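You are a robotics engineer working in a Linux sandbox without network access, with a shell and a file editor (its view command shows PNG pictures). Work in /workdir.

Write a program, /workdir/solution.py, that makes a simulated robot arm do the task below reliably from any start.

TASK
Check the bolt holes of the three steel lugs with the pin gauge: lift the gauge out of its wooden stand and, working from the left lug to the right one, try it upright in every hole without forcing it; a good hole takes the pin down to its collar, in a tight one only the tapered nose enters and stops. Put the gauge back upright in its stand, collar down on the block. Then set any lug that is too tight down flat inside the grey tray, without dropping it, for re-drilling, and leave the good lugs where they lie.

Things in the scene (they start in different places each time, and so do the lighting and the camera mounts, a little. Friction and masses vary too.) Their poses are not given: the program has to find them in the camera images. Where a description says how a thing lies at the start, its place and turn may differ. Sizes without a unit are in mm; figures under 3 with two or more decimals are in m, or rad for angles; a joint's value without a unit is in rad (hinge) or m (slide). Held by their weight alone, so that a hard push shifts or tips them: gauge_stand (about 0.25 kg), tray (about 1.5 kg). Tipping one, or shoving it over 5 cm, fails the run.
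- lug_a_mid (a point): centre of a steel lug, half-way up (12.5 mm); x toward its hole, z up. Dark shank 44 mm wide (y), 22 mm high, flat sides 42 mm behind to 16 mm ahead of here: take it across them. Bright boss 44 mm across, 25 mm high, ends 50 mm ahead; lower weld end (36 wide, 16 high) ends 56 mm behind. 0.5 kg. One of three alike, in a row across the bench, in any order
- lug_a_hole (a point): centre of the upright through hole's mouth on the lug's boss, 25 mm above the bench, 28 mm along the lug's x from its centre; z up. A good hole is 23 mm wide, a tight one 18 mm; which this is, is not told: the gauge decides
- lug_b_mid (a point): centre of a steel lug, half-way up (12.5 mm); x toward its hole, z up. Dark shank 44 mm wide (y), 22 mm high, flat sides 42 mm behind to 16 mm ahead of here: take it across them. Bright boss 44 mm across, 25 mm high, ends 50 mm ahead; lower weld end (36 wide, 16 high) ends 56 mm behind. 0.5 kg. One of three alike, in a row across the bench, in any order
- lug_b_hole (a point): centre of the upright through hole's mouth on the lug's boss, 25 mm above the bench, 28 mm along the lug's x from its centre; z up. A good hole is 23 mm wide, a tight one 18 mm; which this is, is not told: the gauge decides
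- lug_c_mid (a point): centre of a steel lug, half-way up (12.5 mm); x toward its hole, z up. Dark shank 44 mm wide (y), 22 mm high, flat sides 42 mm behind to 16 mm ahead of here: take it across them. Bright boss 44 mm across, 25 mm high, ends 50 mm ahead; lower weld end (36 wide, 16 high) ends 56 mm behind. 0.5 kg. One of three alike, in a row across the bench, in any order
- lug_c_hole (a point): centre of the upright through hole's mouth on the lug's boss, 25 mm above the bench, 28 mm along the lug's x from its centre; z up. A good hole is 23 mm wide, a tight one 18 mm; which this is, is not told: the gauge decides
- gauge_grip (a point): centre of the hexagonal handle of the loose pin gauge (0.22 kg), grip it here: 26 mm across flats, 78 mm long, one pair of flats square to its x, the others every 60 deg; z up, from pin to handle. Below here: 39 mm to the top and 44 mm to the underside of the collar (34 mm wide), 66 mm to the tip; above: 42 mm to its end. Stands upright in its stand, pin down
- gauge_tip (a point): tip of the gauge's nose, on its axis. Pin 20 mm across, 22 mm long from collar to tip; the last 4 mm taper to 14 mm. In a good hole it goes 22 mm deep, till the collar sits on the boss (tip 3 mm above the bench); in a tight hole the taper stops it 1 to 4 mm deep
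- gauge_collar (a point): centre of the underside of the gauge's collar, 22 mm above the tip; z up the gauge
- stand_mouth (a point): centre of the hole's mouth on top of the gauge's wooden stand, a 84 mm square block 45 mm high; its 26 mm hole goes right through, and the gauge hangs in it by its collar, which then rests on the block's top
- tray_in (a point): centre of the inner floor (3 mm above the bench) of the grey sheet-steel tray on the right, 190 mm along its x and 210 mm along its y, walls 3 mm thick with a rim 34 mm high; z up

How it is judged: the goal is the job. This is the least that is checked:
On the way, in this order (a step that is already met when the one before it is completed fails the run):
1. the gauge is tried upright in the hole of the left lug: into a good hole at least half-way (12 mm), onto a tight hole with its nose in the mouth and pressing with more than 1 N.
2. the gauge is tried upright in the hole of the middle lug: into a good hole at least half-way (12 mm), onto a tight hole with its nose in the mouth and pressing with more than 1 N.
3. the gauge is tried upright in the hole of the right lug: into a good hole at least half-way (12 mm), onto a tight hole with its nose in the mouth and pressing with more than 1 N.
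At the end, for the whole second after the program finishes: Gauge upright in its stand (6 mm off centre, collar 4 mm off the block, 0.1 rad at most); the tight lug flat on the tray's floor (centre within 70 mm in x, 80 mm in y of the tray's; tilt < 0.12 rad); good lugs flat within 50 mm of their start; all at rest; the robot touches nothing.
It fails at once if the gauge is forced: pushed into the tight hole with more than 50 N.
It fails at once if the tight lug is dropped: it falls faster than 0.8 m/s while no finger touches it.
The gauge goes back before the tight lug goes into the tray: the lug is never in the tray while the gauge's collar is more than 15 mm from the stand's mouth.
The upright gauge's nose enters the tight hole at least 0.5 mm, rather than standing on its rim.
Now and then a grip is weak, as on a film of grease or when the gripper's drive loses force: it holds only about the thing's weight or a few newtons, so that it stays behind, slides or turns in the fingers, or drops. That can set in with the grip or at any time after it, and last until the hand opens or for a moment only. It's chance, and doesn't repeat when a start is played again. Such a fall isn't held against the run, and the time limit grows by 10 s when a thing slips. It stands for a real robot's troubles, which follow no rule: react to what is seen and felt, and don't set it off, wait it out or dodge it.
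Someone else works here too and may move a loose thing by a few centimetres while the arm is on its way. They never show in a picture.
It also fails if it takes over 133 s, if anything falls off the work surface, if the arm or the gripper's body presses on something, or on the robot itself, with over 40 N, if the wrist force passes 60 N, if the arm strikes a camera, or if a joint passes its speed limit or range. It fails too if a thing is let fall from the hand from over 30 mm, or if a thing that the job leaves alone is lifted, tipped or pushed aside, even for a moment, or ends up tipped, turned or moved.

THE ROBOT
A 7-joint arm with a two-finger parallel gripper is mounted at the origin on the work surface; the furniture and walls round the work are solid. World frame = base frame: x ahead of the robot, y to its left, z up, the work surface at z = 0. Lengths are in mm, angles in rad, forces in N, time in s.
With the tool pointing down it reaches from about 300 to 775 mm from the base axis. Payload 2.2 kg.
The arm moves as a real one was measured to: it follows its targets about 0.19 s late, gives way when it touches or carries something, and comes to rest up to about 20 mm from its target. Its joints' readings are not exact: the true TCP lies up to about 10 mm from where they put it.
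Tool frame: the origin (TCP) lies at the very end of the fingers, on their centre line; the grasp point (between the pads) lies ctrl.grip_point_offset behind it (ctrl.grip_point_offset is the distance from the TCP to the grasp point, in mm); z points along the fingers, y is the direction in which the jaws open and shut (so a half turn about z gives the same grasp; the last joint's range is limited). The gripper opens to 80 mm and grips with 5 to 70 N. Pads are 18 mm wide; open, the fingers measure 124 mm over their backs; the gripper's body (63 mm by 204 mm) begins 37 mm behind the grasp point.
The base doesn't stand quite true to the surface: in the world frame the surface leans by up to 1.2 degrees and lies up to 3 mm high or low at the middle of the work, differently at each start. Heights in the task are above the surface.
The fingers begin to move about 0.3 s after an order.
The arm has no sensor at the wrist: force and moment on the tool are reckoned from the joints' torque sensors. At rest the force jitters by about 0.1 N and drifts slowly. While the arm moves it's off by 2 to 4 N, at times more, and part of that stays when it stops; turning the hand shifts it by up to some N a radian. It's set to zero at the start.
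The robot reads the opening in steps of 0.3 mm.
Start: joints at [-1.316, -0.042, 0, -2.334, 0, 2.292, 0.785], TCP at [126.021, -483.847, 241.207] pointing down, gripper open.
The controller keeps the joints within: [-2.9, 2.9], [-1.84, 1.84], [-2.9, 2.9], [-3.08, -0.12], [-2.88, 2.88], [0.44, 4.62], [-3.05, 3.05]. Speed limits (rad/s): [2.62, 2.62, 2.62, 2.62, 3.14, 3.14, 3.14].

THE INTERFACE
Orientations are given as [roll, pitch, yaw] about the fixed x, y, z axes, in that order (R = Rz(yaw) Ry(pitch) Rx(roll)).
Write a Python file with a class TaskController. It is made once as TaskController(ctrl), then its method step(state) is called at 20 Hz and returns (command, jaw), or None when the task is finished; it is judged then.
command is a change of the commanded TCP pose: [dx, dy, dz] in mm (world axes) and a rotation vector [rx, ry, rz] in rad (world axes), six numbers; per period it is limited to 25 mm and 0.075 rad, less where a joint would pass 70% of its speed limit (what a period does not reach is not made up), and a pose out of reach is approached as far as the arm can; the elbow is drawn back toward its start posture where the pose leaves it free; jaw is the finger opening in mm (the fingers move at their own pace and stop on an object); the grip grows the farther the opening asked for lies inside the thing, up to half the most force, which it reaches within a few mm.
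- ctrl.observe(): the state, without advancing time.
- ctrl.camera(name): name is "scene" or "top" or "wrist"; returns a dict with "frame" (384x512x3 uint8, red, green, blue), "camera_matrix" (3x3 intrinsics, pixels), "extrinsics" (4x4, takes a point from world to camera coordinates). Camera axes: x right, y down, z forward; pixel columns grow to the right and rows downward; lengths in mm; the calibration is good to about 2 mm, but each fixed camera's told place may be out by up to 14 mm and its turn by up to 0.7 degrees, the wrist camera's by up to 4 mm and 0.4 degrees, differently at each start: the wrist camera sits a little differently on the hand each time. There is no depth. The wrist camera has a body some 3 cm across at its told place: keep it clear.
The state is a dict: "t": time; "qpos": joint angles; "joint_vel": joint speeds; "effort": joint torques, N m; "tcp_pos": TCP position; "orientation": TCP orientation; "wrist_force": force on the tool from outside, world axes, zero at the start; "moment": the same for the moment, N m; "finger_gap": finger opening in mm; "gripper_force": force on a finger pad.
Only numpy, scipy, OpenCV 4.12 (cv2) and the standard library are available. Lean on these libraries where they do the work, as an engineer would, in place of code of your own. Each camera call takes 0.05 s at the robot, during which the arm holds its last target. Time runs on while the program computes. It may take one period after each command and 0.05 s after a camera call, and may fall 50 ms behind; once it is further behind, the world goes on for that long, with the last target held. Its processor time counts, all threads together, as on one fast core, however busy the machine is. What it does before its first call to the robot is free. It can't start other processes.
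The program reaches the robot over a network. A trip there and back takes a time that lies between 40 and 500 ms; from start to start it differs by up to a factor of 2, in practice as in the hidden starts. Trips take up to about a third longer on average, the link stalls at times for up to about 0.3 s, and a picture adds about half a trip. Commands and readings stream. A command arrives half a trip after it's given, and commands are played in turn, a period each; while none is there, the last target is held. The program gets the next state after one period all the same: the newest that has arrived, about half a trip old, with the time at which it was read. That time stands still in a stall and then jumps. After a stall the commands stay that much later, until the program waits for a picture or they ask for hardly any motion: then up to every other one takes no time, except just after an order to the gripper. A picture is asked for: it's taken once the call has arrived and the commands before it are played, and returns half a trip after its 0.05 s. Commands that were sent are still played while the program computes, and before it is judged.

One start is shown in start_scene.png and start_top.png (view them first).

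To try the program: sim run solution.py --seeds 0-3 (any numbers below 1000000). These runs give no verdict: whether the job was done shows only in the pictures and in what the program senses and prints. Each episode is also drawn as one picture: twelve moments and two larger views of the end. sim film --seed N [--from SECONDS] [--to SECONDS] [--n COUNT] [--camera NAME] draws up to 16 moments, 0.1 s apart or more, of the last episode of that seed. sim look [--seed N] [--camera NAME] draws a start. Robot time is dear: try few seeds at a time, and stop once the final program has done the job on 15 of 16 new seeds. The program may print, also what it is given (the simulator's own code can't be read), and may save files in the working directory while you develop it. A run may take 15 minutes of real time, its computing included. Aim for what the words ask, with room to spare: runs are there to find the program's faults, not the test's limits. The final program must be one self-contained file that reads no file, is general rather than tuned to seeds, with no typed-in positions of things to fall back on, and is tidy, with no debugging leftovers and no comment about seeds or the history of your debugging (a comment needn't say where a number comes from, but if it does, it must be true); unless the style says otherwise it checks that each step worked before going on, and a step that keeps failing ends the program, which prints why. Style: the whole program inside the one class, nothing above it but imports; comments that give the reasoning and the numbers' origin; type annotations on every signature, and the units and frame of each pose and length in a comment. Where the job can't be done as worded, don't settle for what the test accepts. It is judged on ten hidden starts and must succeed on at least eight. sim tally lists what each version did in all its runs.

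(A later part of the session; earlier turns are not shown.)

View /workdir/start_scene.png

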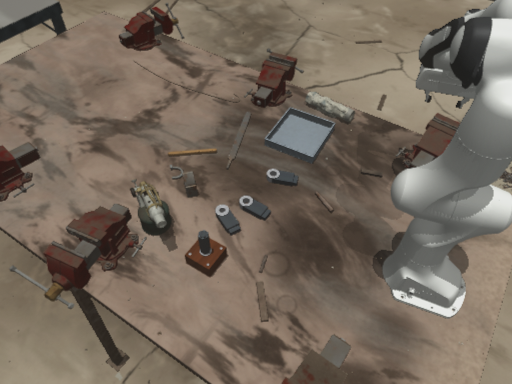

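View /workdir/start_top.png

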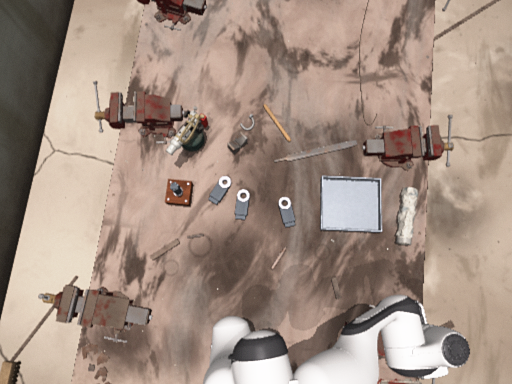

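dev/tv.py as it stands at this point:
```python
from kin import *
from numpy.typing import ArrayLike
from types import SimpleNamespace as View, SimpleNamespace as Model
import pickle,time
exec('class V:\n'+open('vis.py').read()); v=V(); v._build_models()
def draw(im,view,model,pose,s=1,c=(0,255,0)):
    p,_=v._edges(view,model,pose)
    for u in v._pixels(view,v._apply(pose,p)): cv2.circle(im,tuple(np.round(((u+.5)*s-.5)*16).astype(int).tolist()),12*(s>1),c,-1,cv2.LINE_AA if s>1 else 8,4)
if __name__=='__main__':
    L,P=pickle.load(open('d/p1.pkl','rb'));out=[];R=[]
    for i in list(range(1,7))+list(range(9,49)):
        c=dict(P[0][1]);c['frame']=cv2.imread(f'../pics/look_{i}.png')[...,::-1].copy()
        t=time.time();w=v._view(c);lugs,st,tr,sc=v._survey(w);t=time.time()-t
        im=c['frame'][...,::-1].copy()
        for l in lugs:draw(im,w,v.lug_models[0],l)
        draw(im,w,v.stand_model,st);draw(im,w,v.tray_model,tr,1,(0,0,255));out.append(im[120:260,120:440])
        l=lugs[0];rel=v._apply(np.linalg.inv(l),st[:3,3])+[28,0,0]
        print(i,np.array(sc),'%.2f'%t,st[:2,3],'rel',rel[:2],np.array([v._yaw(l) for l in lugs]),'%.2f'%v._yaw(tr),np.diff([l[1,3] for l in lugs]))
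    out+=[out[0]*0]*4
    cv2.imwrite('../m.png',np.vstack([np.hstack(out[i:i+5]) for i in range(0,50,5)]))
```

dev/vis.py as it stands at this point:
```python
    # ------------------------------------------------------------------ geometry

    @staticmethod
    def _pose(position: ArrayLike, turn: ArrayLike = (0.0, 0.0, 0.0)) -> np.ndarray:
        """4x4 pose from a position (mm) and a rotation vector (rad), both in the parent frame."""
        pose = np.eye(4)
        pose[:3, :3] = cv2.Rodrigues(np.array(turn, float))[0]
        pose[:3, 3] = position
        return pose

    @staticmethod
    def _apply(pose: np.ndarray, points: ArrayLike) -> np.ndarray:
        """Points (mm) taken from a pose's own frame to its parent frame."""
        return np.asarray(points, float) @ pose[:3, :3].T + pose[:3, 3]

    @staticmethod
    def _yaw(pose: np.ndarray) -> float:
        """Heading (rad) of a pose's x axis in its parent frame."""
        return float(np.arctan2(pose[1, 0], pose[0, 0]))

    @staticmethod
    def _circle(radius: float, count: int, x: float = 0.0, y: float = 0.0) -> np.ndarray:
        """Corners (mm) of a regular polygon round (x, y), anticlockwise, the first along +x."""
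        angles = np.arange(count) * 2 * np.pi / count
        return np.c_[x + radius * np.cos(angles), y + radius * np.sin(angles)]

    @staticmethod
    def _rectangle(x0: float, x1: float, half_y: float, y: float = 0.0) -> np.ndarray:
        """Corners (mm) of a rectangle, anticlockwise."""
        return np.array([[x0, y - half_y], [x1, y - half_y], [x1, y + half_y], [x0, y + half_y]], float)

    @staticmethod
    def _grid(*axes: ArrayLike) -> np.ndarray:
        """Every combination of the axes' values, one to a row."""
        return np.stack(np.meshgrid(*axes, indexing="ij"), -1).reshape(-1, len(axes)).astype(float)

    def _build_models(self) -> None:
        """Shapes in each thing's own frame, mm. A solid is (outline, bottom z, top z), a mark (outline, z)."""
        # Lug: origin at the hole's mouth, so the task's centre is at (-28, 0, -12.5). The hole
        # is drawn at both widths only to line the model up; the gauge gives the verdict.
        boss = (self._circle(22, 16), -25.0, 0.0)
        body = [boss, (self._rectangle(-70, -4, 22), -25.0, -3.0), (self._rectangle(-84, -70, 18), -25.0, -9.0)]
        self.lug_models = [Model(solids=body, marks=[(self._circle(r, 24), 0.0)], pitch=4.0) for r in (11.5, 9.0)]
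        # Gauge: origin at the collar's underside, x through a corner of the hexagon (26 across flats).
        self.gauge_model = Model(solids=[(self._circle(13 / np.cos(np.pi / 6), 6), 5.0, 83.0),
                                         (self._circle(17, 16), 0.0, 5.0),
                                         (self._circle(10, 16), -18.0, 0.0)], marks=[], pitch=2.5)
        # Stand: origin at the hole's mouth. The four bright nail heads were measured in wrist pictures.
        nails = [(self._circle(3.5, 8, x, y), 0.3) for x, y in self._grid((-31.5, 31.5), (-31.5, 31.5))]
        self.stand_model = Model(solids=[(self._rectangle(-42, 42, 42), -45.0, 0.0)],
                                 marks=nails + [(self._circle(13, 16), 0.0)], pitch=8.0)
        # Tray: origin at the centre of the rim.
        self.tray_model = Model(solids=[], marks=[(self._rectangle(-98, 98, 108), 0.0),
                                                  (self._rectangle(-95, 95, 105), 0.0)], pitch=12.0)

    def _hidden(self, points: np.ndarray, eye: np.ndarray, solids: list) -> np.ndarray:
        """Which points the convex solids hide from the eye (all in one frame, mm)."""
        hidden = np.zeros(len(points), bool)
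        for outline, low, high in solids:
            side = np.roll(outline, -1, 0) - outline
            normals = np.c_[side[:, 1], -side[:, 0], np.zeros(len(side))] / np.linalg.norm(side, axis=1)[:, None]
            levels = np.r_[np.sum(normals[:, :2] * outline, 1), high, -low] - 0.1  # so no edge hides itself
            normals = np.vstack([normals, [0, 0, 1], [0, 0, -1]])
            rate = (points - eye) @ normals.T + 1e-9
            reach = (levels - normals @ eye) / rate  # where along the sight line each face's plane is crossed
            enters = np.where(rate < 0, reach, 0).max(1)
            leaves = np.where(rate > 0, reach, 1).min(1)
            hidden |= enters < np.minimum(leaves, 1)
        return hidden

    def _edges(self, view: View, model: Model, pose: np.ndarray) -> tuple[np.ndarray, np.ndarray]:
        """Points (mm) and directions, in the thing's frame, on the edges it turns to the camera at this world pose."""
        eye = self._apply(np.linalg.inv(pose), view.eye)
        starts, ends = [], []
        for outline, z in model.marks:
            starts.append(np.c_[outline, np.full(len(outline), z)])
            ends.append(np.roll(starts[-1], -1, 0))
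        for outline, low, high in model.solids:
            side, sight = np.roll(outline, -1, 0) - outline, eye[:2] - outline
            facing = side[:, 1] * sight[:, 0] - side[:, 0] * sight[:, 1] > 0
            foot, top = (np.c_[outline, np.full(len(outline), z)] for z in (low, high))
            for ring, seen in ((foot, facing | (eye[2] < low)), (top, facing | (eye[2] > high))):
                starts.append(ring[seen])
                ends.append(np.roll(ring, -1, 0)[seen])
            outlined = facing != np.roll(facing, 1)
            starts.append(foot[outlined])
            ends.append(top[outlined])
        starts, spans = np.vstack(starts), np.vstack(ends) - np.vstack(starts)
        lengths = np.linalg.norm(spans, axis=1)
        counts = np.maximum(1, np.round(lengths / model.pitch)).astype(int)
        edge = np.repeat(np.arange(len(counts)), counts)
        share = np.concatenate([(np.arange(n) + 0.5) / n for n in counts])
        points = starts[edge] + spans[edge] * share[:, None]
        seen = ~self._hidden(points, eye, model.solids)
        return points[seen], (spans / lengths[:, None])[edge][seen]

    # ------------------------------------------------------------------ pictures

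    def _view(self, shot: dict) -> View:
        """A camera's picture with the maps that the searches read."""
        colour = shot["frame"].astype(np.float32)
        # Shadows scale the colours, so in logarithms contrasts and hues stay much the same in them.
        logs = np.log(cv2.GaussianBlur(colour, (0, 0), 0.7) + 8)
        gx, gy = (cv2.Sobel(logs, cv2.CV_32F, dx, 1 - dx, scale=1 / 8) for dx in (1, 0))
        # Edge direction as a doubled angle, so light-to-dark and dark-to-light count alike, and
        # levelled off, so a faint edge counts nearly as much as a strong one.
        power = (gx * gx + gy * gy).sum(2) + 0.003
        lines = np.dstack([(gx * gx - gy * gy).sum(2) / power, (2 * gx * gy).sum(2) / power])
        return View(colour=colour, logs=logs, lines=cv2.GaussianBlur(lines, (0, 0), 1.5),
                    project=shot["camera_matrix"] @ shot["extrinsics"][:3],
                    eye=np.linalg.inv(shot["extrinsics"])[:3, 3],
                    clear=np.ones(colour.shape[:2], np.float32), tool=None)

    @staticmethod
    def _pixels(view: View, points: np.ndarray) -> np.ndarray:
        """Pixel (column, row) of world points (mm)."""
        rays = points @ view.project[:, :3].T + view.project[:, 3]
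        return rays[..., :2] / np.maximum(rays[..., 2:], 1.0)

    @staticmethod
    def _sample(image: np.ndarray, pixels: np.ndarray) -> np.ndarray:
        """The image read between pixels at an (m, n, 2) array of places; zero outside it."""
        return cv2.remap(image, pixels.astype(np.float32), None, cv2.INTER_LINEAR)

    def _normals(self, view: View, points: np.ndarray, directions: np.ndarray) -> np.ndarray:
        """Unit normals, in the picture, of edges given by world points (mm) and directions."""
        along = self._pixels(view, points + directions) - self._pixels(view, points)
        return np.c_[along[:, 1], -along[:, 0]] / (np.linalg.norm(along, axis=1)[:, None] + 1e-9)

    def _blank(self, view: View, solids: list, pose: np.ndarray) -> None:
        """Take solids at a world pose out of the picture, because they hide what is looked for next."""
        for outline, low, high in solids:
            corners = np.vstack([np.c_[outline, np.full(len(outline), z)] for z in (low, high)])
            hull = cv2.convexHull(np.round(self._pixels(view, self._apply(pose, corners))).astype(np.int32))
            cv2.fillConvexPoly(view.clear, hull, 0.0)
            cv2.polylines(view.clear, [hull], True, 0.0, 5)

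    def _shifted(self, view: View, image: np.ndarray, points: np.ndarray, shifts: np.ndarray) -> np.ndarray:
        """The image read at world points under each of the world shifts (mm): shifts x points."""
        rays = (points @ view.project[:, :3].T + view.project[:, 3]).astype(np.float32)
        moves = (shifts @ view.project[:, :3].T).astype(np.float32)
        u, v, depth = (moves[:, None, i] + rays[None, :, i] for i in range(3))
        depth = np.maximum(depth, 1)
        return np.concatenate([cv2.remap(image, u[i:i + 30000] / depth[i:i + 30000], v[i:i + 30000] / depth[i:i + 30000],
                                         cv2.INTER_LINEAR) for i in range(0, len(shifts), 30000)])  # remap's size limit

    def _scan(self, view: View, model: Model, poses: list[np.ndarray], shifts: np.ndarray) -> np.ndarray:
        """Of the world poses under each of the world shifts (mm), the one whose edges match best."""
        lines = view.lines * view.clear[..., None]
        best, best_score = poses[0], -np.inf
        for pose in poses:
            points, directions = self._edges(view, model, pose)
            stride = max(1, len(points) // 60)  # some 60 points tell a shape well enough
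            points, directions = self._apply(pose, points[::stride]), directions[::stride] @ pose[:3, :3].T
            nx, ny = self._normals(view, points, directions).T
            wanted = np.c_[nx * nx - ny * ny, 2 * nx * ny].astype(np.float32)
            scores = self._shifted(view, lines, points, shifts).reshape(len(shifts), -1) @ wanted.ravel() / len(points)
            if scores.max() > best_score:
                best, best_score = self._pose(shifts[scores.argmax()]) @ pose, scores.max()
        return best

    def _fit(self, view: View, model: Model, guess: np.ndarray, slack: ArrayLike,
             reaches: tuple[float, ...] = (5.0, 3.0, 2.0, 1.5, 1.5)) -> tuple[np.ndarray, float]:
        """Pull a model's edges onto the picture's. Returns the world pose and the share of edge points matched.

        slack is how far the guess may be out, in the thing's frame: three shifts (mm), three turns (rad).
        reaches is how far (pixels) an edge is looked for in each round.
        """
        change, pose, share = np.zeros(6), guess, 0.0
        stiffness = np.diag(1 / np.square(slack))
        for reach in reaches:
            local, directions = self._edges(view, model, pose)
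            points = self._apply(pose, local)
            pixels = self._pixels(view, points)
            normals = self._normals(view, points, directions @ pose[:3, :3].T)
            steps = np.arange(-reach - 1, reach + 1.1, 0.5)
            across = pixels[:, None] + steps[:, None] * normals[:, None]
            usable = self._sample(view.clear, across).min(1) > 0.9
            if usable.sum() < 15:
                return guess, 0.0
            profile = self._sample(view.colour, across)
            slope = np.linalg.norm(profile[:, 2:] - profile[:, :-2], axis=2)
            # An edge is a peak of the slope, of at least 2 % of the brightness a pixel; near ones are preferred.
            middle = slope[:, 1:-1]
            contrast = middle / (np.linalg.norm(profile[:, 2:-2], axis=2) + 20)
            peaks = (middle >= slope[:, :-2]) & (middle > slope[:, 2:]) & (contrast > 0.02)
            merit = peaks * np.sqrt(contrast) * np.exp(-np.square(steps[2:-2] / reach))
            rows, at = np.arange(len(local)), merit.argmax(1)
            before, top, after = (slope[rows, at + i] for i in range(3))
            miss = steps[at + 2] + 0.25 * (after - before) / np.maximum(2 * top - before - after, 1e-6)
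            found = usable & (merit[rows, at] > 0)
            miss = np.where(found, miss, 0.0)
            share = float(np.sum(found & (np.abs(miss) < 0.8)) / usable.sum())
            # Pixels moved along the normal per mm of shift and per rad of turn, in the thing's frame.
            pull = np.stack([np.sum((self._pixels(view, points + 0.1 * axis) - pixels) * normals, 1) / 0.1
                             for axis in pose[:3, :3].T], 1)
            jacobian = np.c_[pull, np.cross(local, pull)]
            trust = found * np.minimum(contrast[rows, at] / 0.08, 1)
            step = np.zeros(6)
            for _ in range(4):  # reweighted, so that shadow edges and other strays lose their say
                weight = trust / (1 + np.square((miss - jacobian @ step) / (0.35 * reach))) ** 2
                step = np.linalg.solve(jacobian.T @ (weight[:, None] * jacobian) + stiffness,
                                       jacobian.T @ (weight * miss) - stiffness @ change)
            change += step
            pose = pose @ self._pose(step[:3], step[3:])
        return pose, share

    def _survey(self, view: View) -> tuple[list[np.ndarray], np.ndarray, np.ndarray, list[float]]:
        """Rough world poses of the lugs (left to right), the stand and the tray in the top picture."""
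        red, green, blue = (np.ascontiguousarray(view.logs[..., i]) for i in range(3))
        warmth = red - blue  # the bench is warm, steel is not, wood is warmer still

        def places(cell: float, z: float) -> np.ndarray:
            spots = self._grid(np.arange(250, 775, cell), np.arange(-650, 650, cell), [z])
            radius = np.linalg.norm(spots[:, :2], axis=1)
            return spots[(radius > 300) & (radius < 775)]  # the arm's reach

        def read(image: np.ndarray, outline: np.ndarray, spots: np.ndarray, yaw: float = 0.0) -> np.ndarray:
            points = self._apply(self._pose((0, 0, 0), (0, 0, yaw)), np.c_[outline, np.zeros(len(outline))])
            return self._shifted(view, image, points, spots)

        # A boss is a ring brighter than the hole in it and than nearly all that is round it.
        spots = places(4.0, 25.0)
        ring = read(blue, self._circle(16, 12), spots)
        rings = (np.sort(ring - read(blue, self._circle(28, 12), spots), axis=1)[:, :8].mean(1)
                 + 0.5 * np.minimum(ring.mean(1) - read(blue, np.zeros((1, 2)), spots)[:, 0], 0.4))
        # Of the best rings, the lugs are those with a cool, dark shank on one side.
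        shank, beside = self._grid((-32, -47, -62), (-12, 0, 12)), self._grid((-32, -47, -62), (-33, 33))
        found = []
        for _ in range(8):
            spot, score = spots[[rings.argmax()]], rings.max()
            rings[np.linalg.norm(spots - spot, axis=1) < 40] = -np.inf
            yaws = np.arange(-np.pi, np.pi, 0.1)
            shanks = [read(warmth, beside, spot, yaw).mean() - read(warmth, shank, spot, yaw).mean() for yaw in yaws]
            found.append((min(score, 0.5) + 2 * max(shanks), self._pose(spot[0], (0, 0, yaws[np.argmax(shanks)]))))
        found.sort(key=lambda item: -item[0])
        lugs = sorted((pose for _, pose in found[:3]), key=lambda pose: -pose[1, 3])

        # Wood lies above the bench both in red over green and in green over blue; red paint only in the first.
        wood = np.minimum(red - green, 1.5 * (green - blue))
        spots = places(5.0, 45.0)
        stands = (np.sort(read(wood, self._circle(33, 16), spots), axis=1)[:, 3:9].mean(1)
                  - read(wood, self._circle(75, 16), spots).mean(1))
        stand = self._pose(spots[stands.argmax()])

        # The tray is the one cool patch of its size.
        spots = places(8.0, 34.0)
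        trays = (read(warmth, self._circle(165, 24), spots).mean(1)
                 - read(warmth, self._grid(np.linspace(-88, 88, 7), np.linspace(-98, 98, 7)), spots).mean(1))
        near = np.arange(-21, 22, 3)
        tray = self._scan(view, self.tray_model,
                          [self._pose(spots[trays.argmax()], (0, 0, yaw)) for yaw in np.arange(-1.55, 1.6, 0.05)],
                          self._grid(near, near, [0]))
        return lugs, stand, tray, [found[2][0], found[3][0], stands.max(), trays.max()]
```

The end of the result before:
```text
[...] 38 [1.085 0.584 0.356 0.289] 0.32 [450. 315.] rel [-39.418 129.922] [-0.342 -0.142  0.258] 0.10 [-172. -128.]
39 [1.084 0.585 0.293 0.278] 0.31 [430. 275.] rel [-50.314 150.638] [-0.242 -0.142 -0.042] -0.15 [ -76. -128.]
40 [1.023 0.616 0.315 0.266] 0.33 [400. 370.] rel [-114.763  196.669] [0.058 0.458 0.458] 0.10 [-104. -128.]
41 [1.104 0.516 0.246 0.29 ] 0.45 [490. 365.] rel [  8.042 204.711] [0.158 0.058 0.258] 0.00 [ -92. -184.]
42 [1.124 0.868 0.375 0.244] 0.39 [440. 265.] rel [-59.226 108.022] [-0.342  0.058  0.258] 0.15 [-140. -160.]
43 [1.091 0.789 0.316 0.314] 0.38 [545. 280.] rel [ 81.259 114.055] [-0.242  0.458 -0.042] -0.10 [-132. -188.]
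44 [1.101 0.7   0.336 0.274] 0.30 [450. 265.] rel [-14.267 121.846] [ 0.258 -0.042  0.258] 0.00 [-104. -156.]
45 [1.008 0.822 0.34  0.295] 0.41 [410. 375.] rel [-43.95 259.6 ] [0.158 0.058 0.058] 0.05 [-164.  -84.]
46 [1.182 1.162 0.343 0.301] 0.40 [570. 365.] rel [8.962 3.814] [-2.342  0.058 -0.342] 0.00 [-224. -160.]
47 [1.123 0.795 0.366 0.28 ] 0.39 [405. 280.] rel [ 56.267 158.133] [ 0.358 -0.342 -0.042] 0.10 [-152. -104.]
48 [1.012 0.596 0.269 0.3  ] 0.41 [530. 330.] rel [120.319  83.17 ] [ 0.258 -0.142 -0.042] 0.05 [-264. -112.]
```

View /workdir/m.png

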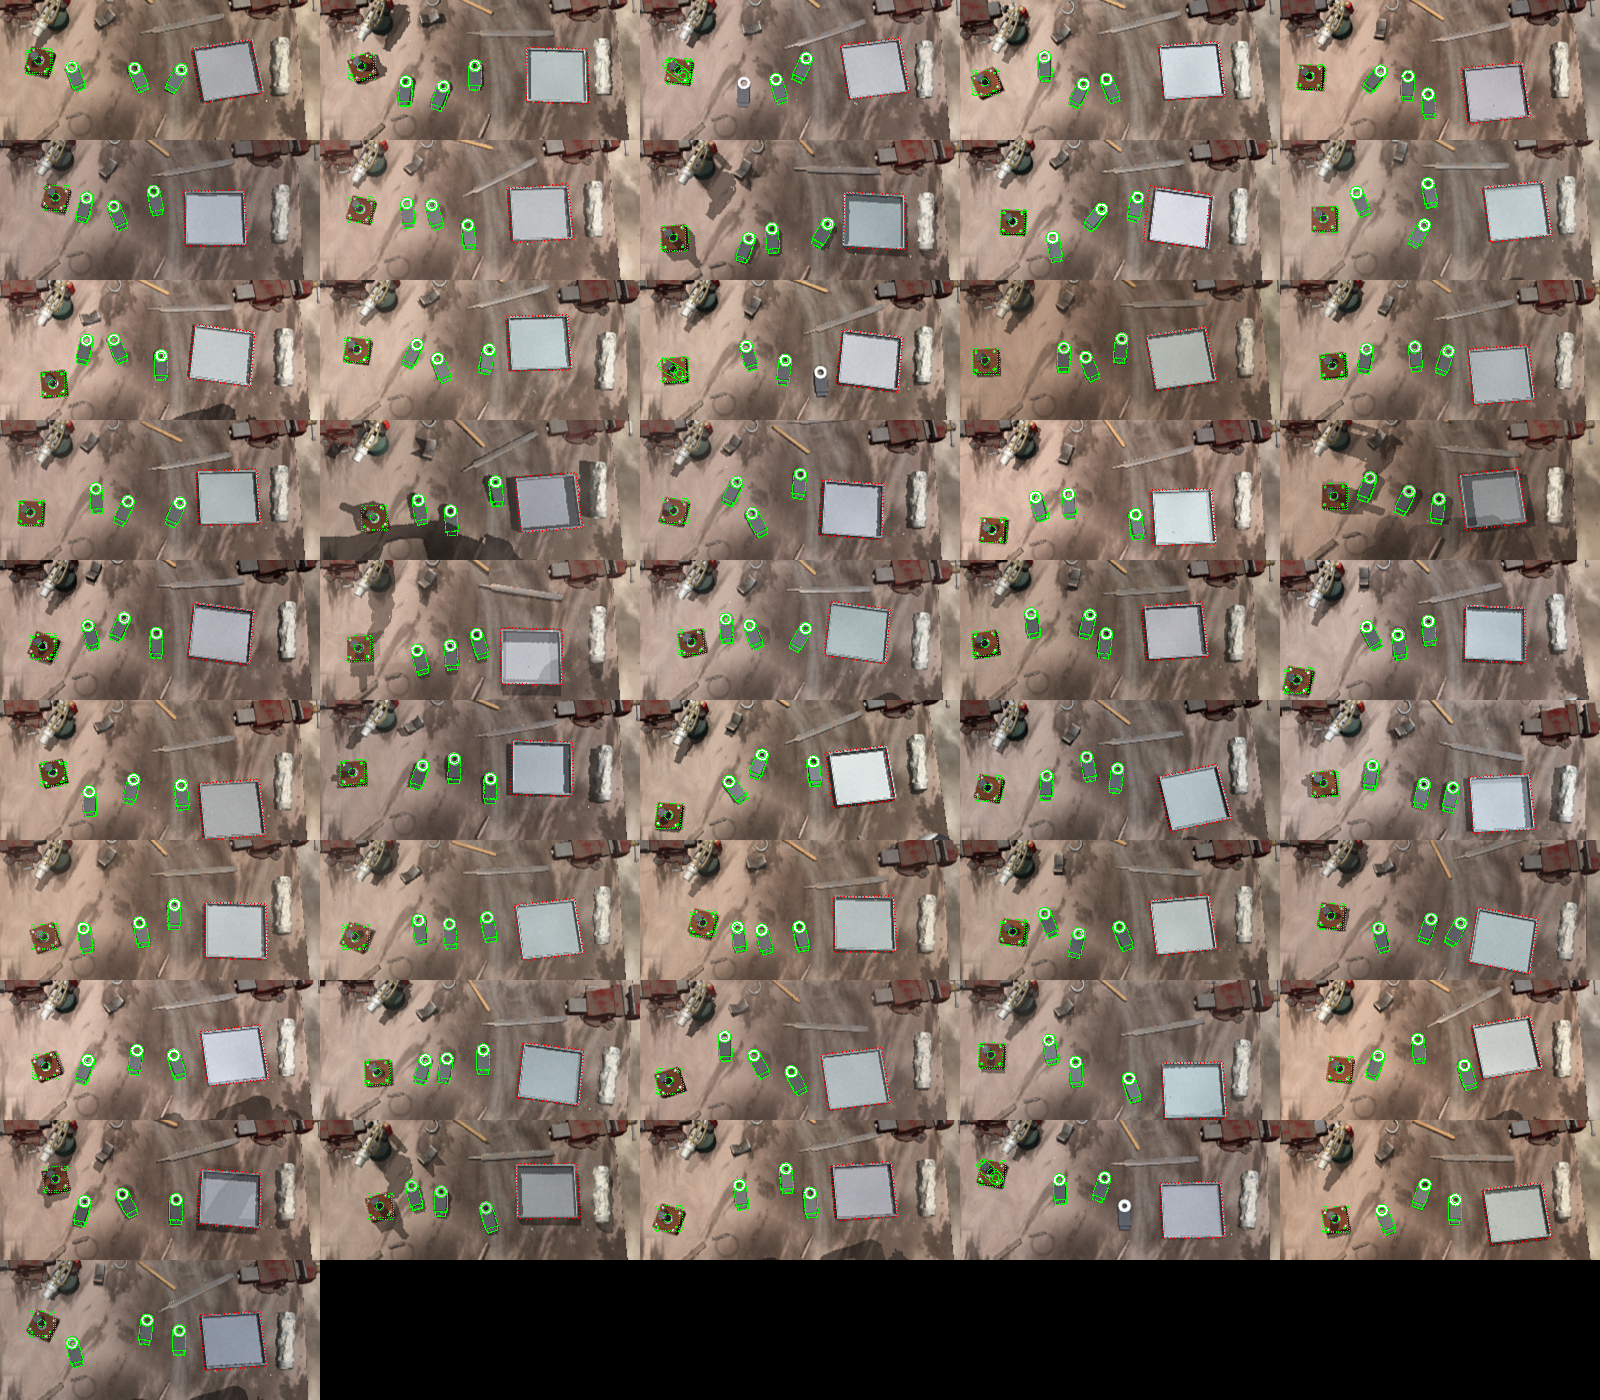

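```bash
cd /workdir/dev; python3 - <<'E'
s=open('vis.py').read()
a=s.index("        # Wood lies above");b=s.index("        # The tray is the one")
wood=s[a:b];s=s[:a]+s[b:]
s=s.replace("        # A boss is a ring",wood+"        # A boss is a ring")
s=s.replace("        ring = read(blue","        spots = spots[np.linalg.norm(spots - stand[:3, 3], axis=1) > 60]  # the gauge's collar is a ring too\n        ring = read(blue")
s=s.replace("key=lambda pose: -pose[1, 3])","key=lambda pose: -self._apply(pose, self.LUG_CENTRE)[1])")
s=s.replace("lines=cv2.GaussianBlur(lines, (0, 0), 1.5)","lines=lines")
s=s.replace("poses: list[np.ndarray], shifts: np.ndarray) -> np.ndarray:","poses: list[np.ndarray], shifts: np.ndarray,\n              blur: float) -> np.ndarray:")
s=s.replace("""whose edges match best.\"\"\"
        lines = view.lines * view.clear[..., None]""","""whose edges match best.

        blur (pixels) widens the picture's edges to bridge the steps between the candidates.
        \"\"\"
        lines = cv2.GaussianBlur(view.lines * view.clear[..., None], (0, 0), blur)""")
s=s.replace("self._grid(near, near, [0]))","self._grid(near, near, [0]), 1.0)")
s=s.replace("    def _survey(",'''    def _turned(self, pose: np.ndarray, yaws: ArrayLike) -> list[np.ndarray]:
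        """The pose turned about its own z axis by each of the angles (rad)."""
        return [pose @ self._pose((0, 0, 0), (0, 0, yaw)) for yaw in yaws]

    def _locate(self, view: View, models: list[Model], guess: np.ndarray, span: float,
                swing: float) -> tuple[np.ndarray, float]:
        """World pose and match of an upright thing within span (mm) and swing (rad) of a guessed world pose."""
        sight = (guess[:3, 3] - view.eye) / np.linalg.norm(guess[:3, 3] - view.eye)
        wide, near = np.arange(-span, span + 1, 3.0), np.arange(-3, 3.1, 1.0)
        pose = self._scan(view, models[0], self._turned(guess, np.linspace(-swing, swing, 1 + 2 * round(swing / 0.1))),
                          self._grid(wide, wide, [0]), 2.5)
        # The second search also runs along the sight line, since the arm's reading of its height may be 10 mm out.
        shifts = self._grid(near, near, np.arange(-12, 13, 4.0)) @ np.array([[1, 0, 0], [0, 1, 0], sight])
        pose = self._scan(view, models[0], self._turned(pose, (-0.07, -0.035, 0, 0.035, 0.07)), shifts, 1.2)
        fits = [self._fit(view, model, pose, (5, 5, 8, 0.015, 0.015, 0.1)) for model in models]
        return max(fits, key=lambda fit: fit[1])

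    def _survey(''')
s="    LUG_CENTRE = (-28.0, 0.0, -12.5)\n"+s
open('vis.py','w').write(s)
E
cat > tv2.py <<'E'
from tv import *
L,P1=pickle.load(open('d/p1.pkl','rb'));L,P2=pickle.load(open('d/p2.pkl','rb'))
out=[]
def show(c,w,items):
    p=v._pixels(w,items[0][1][:3,3]);im=cv2.resize(c['frame'][...,::-1],None,fx=2.5,fy=2.5,interpolation=cv2.INTER_CUBIC)
    for m,T in items:draw(im,w,m,T,2.5)
    x,y=int(np.clip(p[0]*2.5-250,0,780)),int(np.clip(p[1]*2.5-200,0,460));out.append(im[y:y+500,x:x+500])
pr=lambda n,T,s:print(n,T[:3,3],Rot.from_matrix(T[:3,:3]).as_rotvec(),'%.2f'%s)
G=v._pose((0,0,0),(0,0,0))
for i,c in enumerate([p[1] for p in P2[:6]]):
    w=v._view(c);t=time.time()
    if i<5:
        st,s=v._locate(w,[v.stand_model],v._pose((540,340,45)),51,.8) if i<2 else v._fit(w,v.stand_model,st,(5,5,8,.015,.015,.1));pr('stand %.2f'%(time.time()-t),st,s)
        n=np.arange(-3,3.1,1);g=v._scan(w,v.gauge_model,v._turned(st,np.arange(-.52,.52,.06)),v._grid(n,n,[0]),1.2)
        g,s=v._fit(w,v.gauge_model,g,(3,3,3,.03,.03,.1));pr('  gauge',g,s);show(c,w,[(v.stand_model,st),(v.gauge_model,g)])
    T,_=fk(P2[i][2]['qpos']);G=np.linalg.inv(T)@g if i<5 else G
for c,o in [p[1:] for p in P2[4:9]]:
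    w=v._view(c);T,_=fk(o['qpos']);t=time.time();g,s=v._fit(w,v.gauge_model,T@G,(3,3,3,.05,.05,.1));pr('held %.2f'%(time.time()-t),np.linalg.inv(T)@g,s)
    v._blank(w,v.gauge_model.solids,g)
    t=time.time();l,s=v._locate(w,v.lug_models,v._pose((520,225,25),(0,0,.35)),45,.3);pr('   lug %.2f'%(time.time()-t),l,s);show(c,w,[(v.lug_models[0],l),(v.gauge_model,g)])
for i,g in [(3,(500,-160,25,-.5)),(4,(500,-160,25,-.5)),(4,(510,0,25,.35)),(5,(510,0,25,.35)),(8,(510,0,25,.35)),(10,(510,0,25,.35)),(5,(520,225,25,.3)),(6,(520,225,25,.3)),(7,(520,225,25,.3)),(8,(520,225,25,.3))]:
    c=P1[i][1];w=v._view(c);l,s=v._locate(w,v.lug_models,v._pose(g[:3],(0,0,g[3])),45,.3);pr('lug',l,s)
    if i in(3,10):show(c,w,[(v.lug_models[0],l)])
cv2.imwrite('../m.png',np.vstack([np.hstack(out[i:i+4]) for i in range(0,12,4)]))
E
OMP_NUM_THREADS=1 python3 tv2.py
```

View /workdir/m.png

```text
stand 0.16 [555.48  319.635  49.468] [ 0.003  0.007 -0.314] 0.75
  gauge [555.242 319.707  50.174] [ 0.003  0.01  -0.329] 0.98
stand 0.15 [555.964 319.962  49.375] [ 0.003  0.008 -0.312] 0.69
  gauge [555.885 320.026  49.843] [ 0.005  0.009 -0.327] 0.90
stand 0.02 [555.9   319.894  49.46 ] [ 0.003  0.009 -0.313] 0.71
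  gauge [555.723 319.979  49.625] [ 0.004  0.008 -0.332] 0.91
stand 0.02 [555.772 319.791  49.57 ] [ 0.003  0.008 -0.312] 0.64
  gauge [555.467 319.936  49.366] [ 0.005  0.012 -0.33 ] 0.91
stand 0.02 [555.717 319.811  49.411] [ 0.003  0.007 -0.313] 0.58
  gauge [555.717 322.161  49.225] [ 0.004  0.013 -0.289] 0.88
held 0.03 [-0.979 -2.974 43.307] [-3.129 -0.034 -0.019] 0.87
   lug 0.12 [533.527 210.894  27.127] [-0.004  0.007  0.321] 0.73
held 0.02 [-1.198 -4.648 42.313] [-3.122 -0.006 -0.035] 0.78
   lug 0.09 [533.213 210.688  25.776] [0.001 0.011 0.318] 0.81
held 0.03 [-0.909 -1.808 44.399] [-3.131 -0.047 -0.024] 0.88
   lug 0.11 [535.429 211.514  26.404] [0.008 0.008 0.322] 0.85
held 0.02 [-1.028 -2.082 43.9  ] [-3.13  -0.05  -0.025] 0.86
   lug 0.11 [535.601 211.328  26.932] [0.01  0.008 0.321] 0.77
held 0.02 [-1.039 -2.285 43.658] [-3.129 -0.049 -0.027] 0.87
   lug 0.10 [535.593 211.359  27.1  ] [0.01  0.008 0.323] 0.76
lug [ 514.801 -178.356   25.047] [ 0.001  0.007 -0.522] 0.85
lug [ 512.877 -178.794   26.257] [ 0.     0.003 -0.529] 0.72
lug [525.509 -14.344  25.216] [0.006 0.003 0.388] 0.82
lug [523.324 -14.652  25.415] [0.002 0.005 0.389] 0.84
lug [522.502 -14.886  25.004] [-0.006  0.007  0.384] 0.85
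lug [524.911 -14.375  27.229] [0.012 0.01  0.386] 0.77
lug [537.608 212.043  23.309] [0.007 0.001 0.324] 0.73
lug [534.426 210.135  24.708] [-0.004  0.01   0.319] 0.80
lug [534.549 209.878  24.937] [-0.012  0.016  0.314] 0.75
lug [537.024 211.352  26.034] [-0.002  0.006  0.326] 0.68
```

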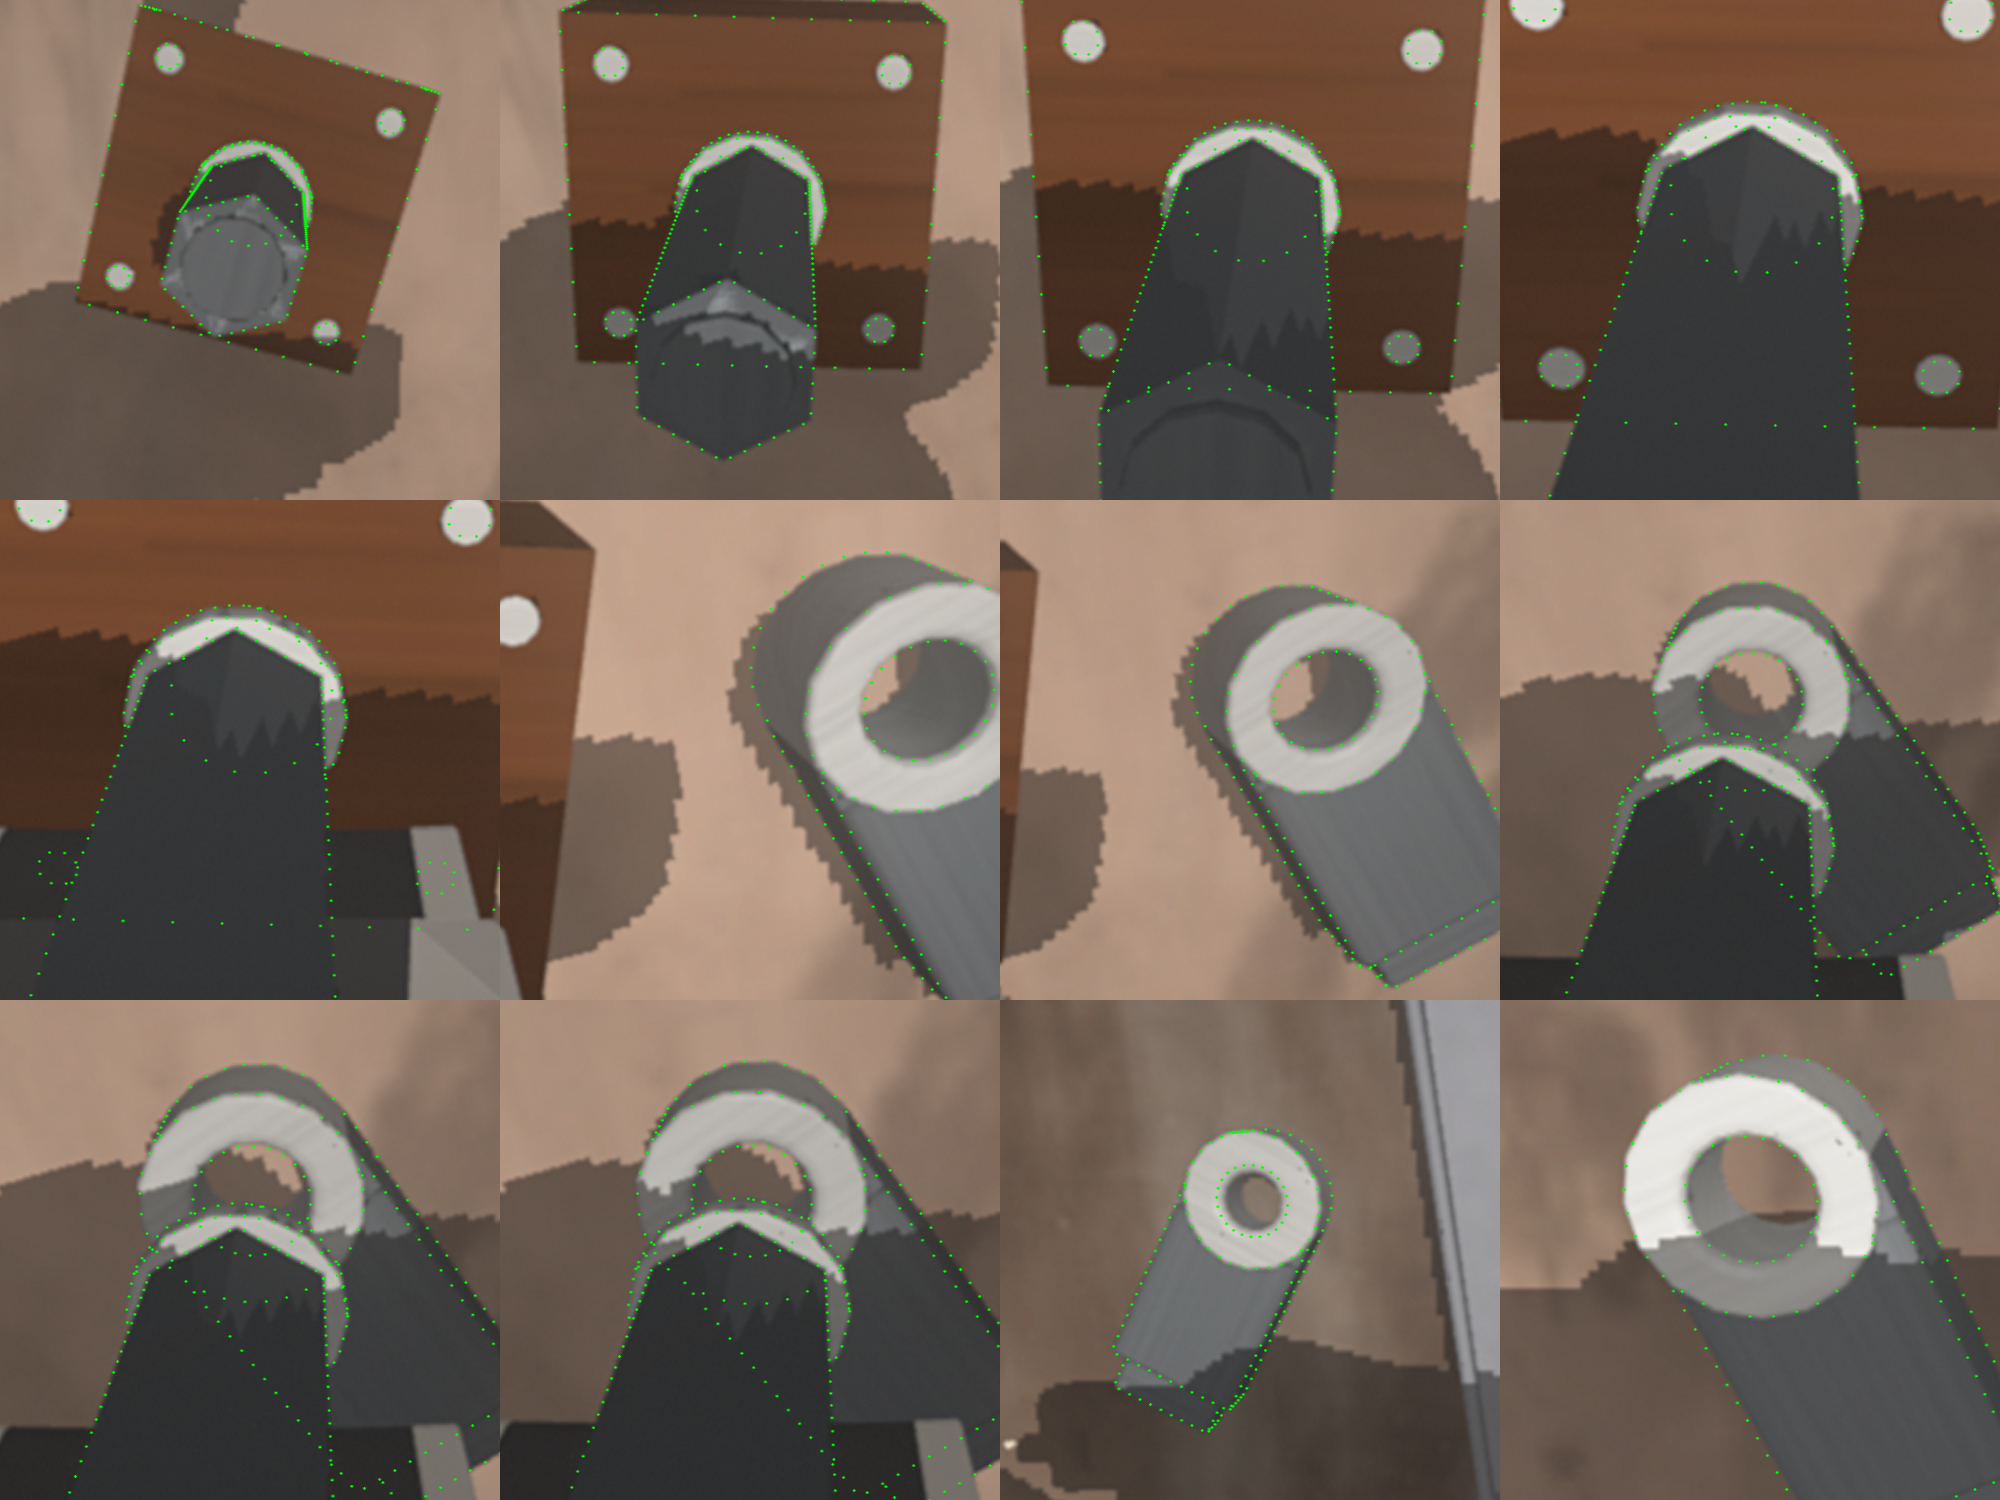

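```bash
cd /workdir/dev; cat > tv3.py <<'E'
from tv import *
L,P1=pickle.load(open('d/p1.pkl','rb'));L,P2=pickle.load(open('d/p2.pkl','rb'))
def rect(w,T,z,xr,yr,s=12):
    X,Y=np.meshgrid(np.arange(*xr,1/s),np.arange(*yr,1/s));p=v._apply(T,np.stack([X,Y,X*0+z],-1));im=cv2.remap(w.colour,v._pixels(w,p).astype(np.float32),None,cv2.INTER_CUBIC).clip(0,255).astype(np.uint8)[...,::-1].copy()
    return im
def radial(w,T,z,r0,dr=1.2,c=(0,0)):
    a=np.radians(np.arange(0,360,2.));r=np.arange(r0-dr,r0+dr,.05);p=np.stack([c[0]+np.cos(a)[:,None]*r,c[1]+np.sin(a)[:,None]*r,z+0*a[:,None]*r],-1)
    pr=cv2.remap(w.colour,v._pixels(w,v._apply(T,p)).astype(np.float32),None,cv2.INTER_CUBIC);g=np.linalg.norm(pr[:,8:]-pr[:,:-8],axis=2);g=np.maximum(g-g.max(1,keepdims=True)*.6,0);return (g*r[4:-4]).sum(1)/g.sum(1)
S=[];ims=[];a=np.arange(0,360,2.)/10
for c,g in [(P1[10][1],(525,-14,27,.38)),(P2[5][1],(533,210,26,.32)),(P1[3][1],(514,-178,25,-.52))]:
    w=v._view(c);l,s=v._locate(w,v.lug_models,v._pose(g[:3],(0,0,g[3])),6,.1);ims.append(rect(w,l,0,(-90,30),(-28,28),8));o,i=radial(w,l,0,21.8),radial(w,l,0,11.5 if g[1]>-100 else 9);print(np.median(o),np.median(i));S+=[('out',a,o),('in',a,i)]
w=v._view(P2[3][1]);st,s=v._fit(w,v.stand_model,v._pose((555.77,319.8,49.57),(.003,.008,-.312)),(5,5,8,.015,.015,.1));g,s=v._fit(w,v.gauge_model,v._pose((555.47,319.9,49.4),(.005,.012,-.33)),(3,3,3,.03,.03,.1))
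S+=[('collar',a,radial(w,g,5,16.8))]
for x in (-31.5,31.5):
  for y in(-31.5,31.5):
    r=radial(w,st,.3,3.8,1.2,(x,y));A=np.radians(a*10);print(x,y,np.linalg.lstsq(np.c_[A*0+1,np.cos(A),np.sin(A)],r)[0])
plot(S,'../m.png',H=130);cv2.imwrite('../m2.png',np.vstack(ims))
E
python3 tv3.py
```

View /workdir/m.png

View /workdir/m2.png

```text
21.67999553562227 11.523921810006662
21.664511352055428 11.861331520700283
21.714663323300904 9.302262508785015
-31.5 -31.5 [3.85  0.367 0.464]
-31.5 31.5 [ 3.846  0.367 -0.433]
31.5 -31.5 [ 3.706 -0.566  0.412]
31.5 31.5 [ 3.741 -0.586 -0.357]
```

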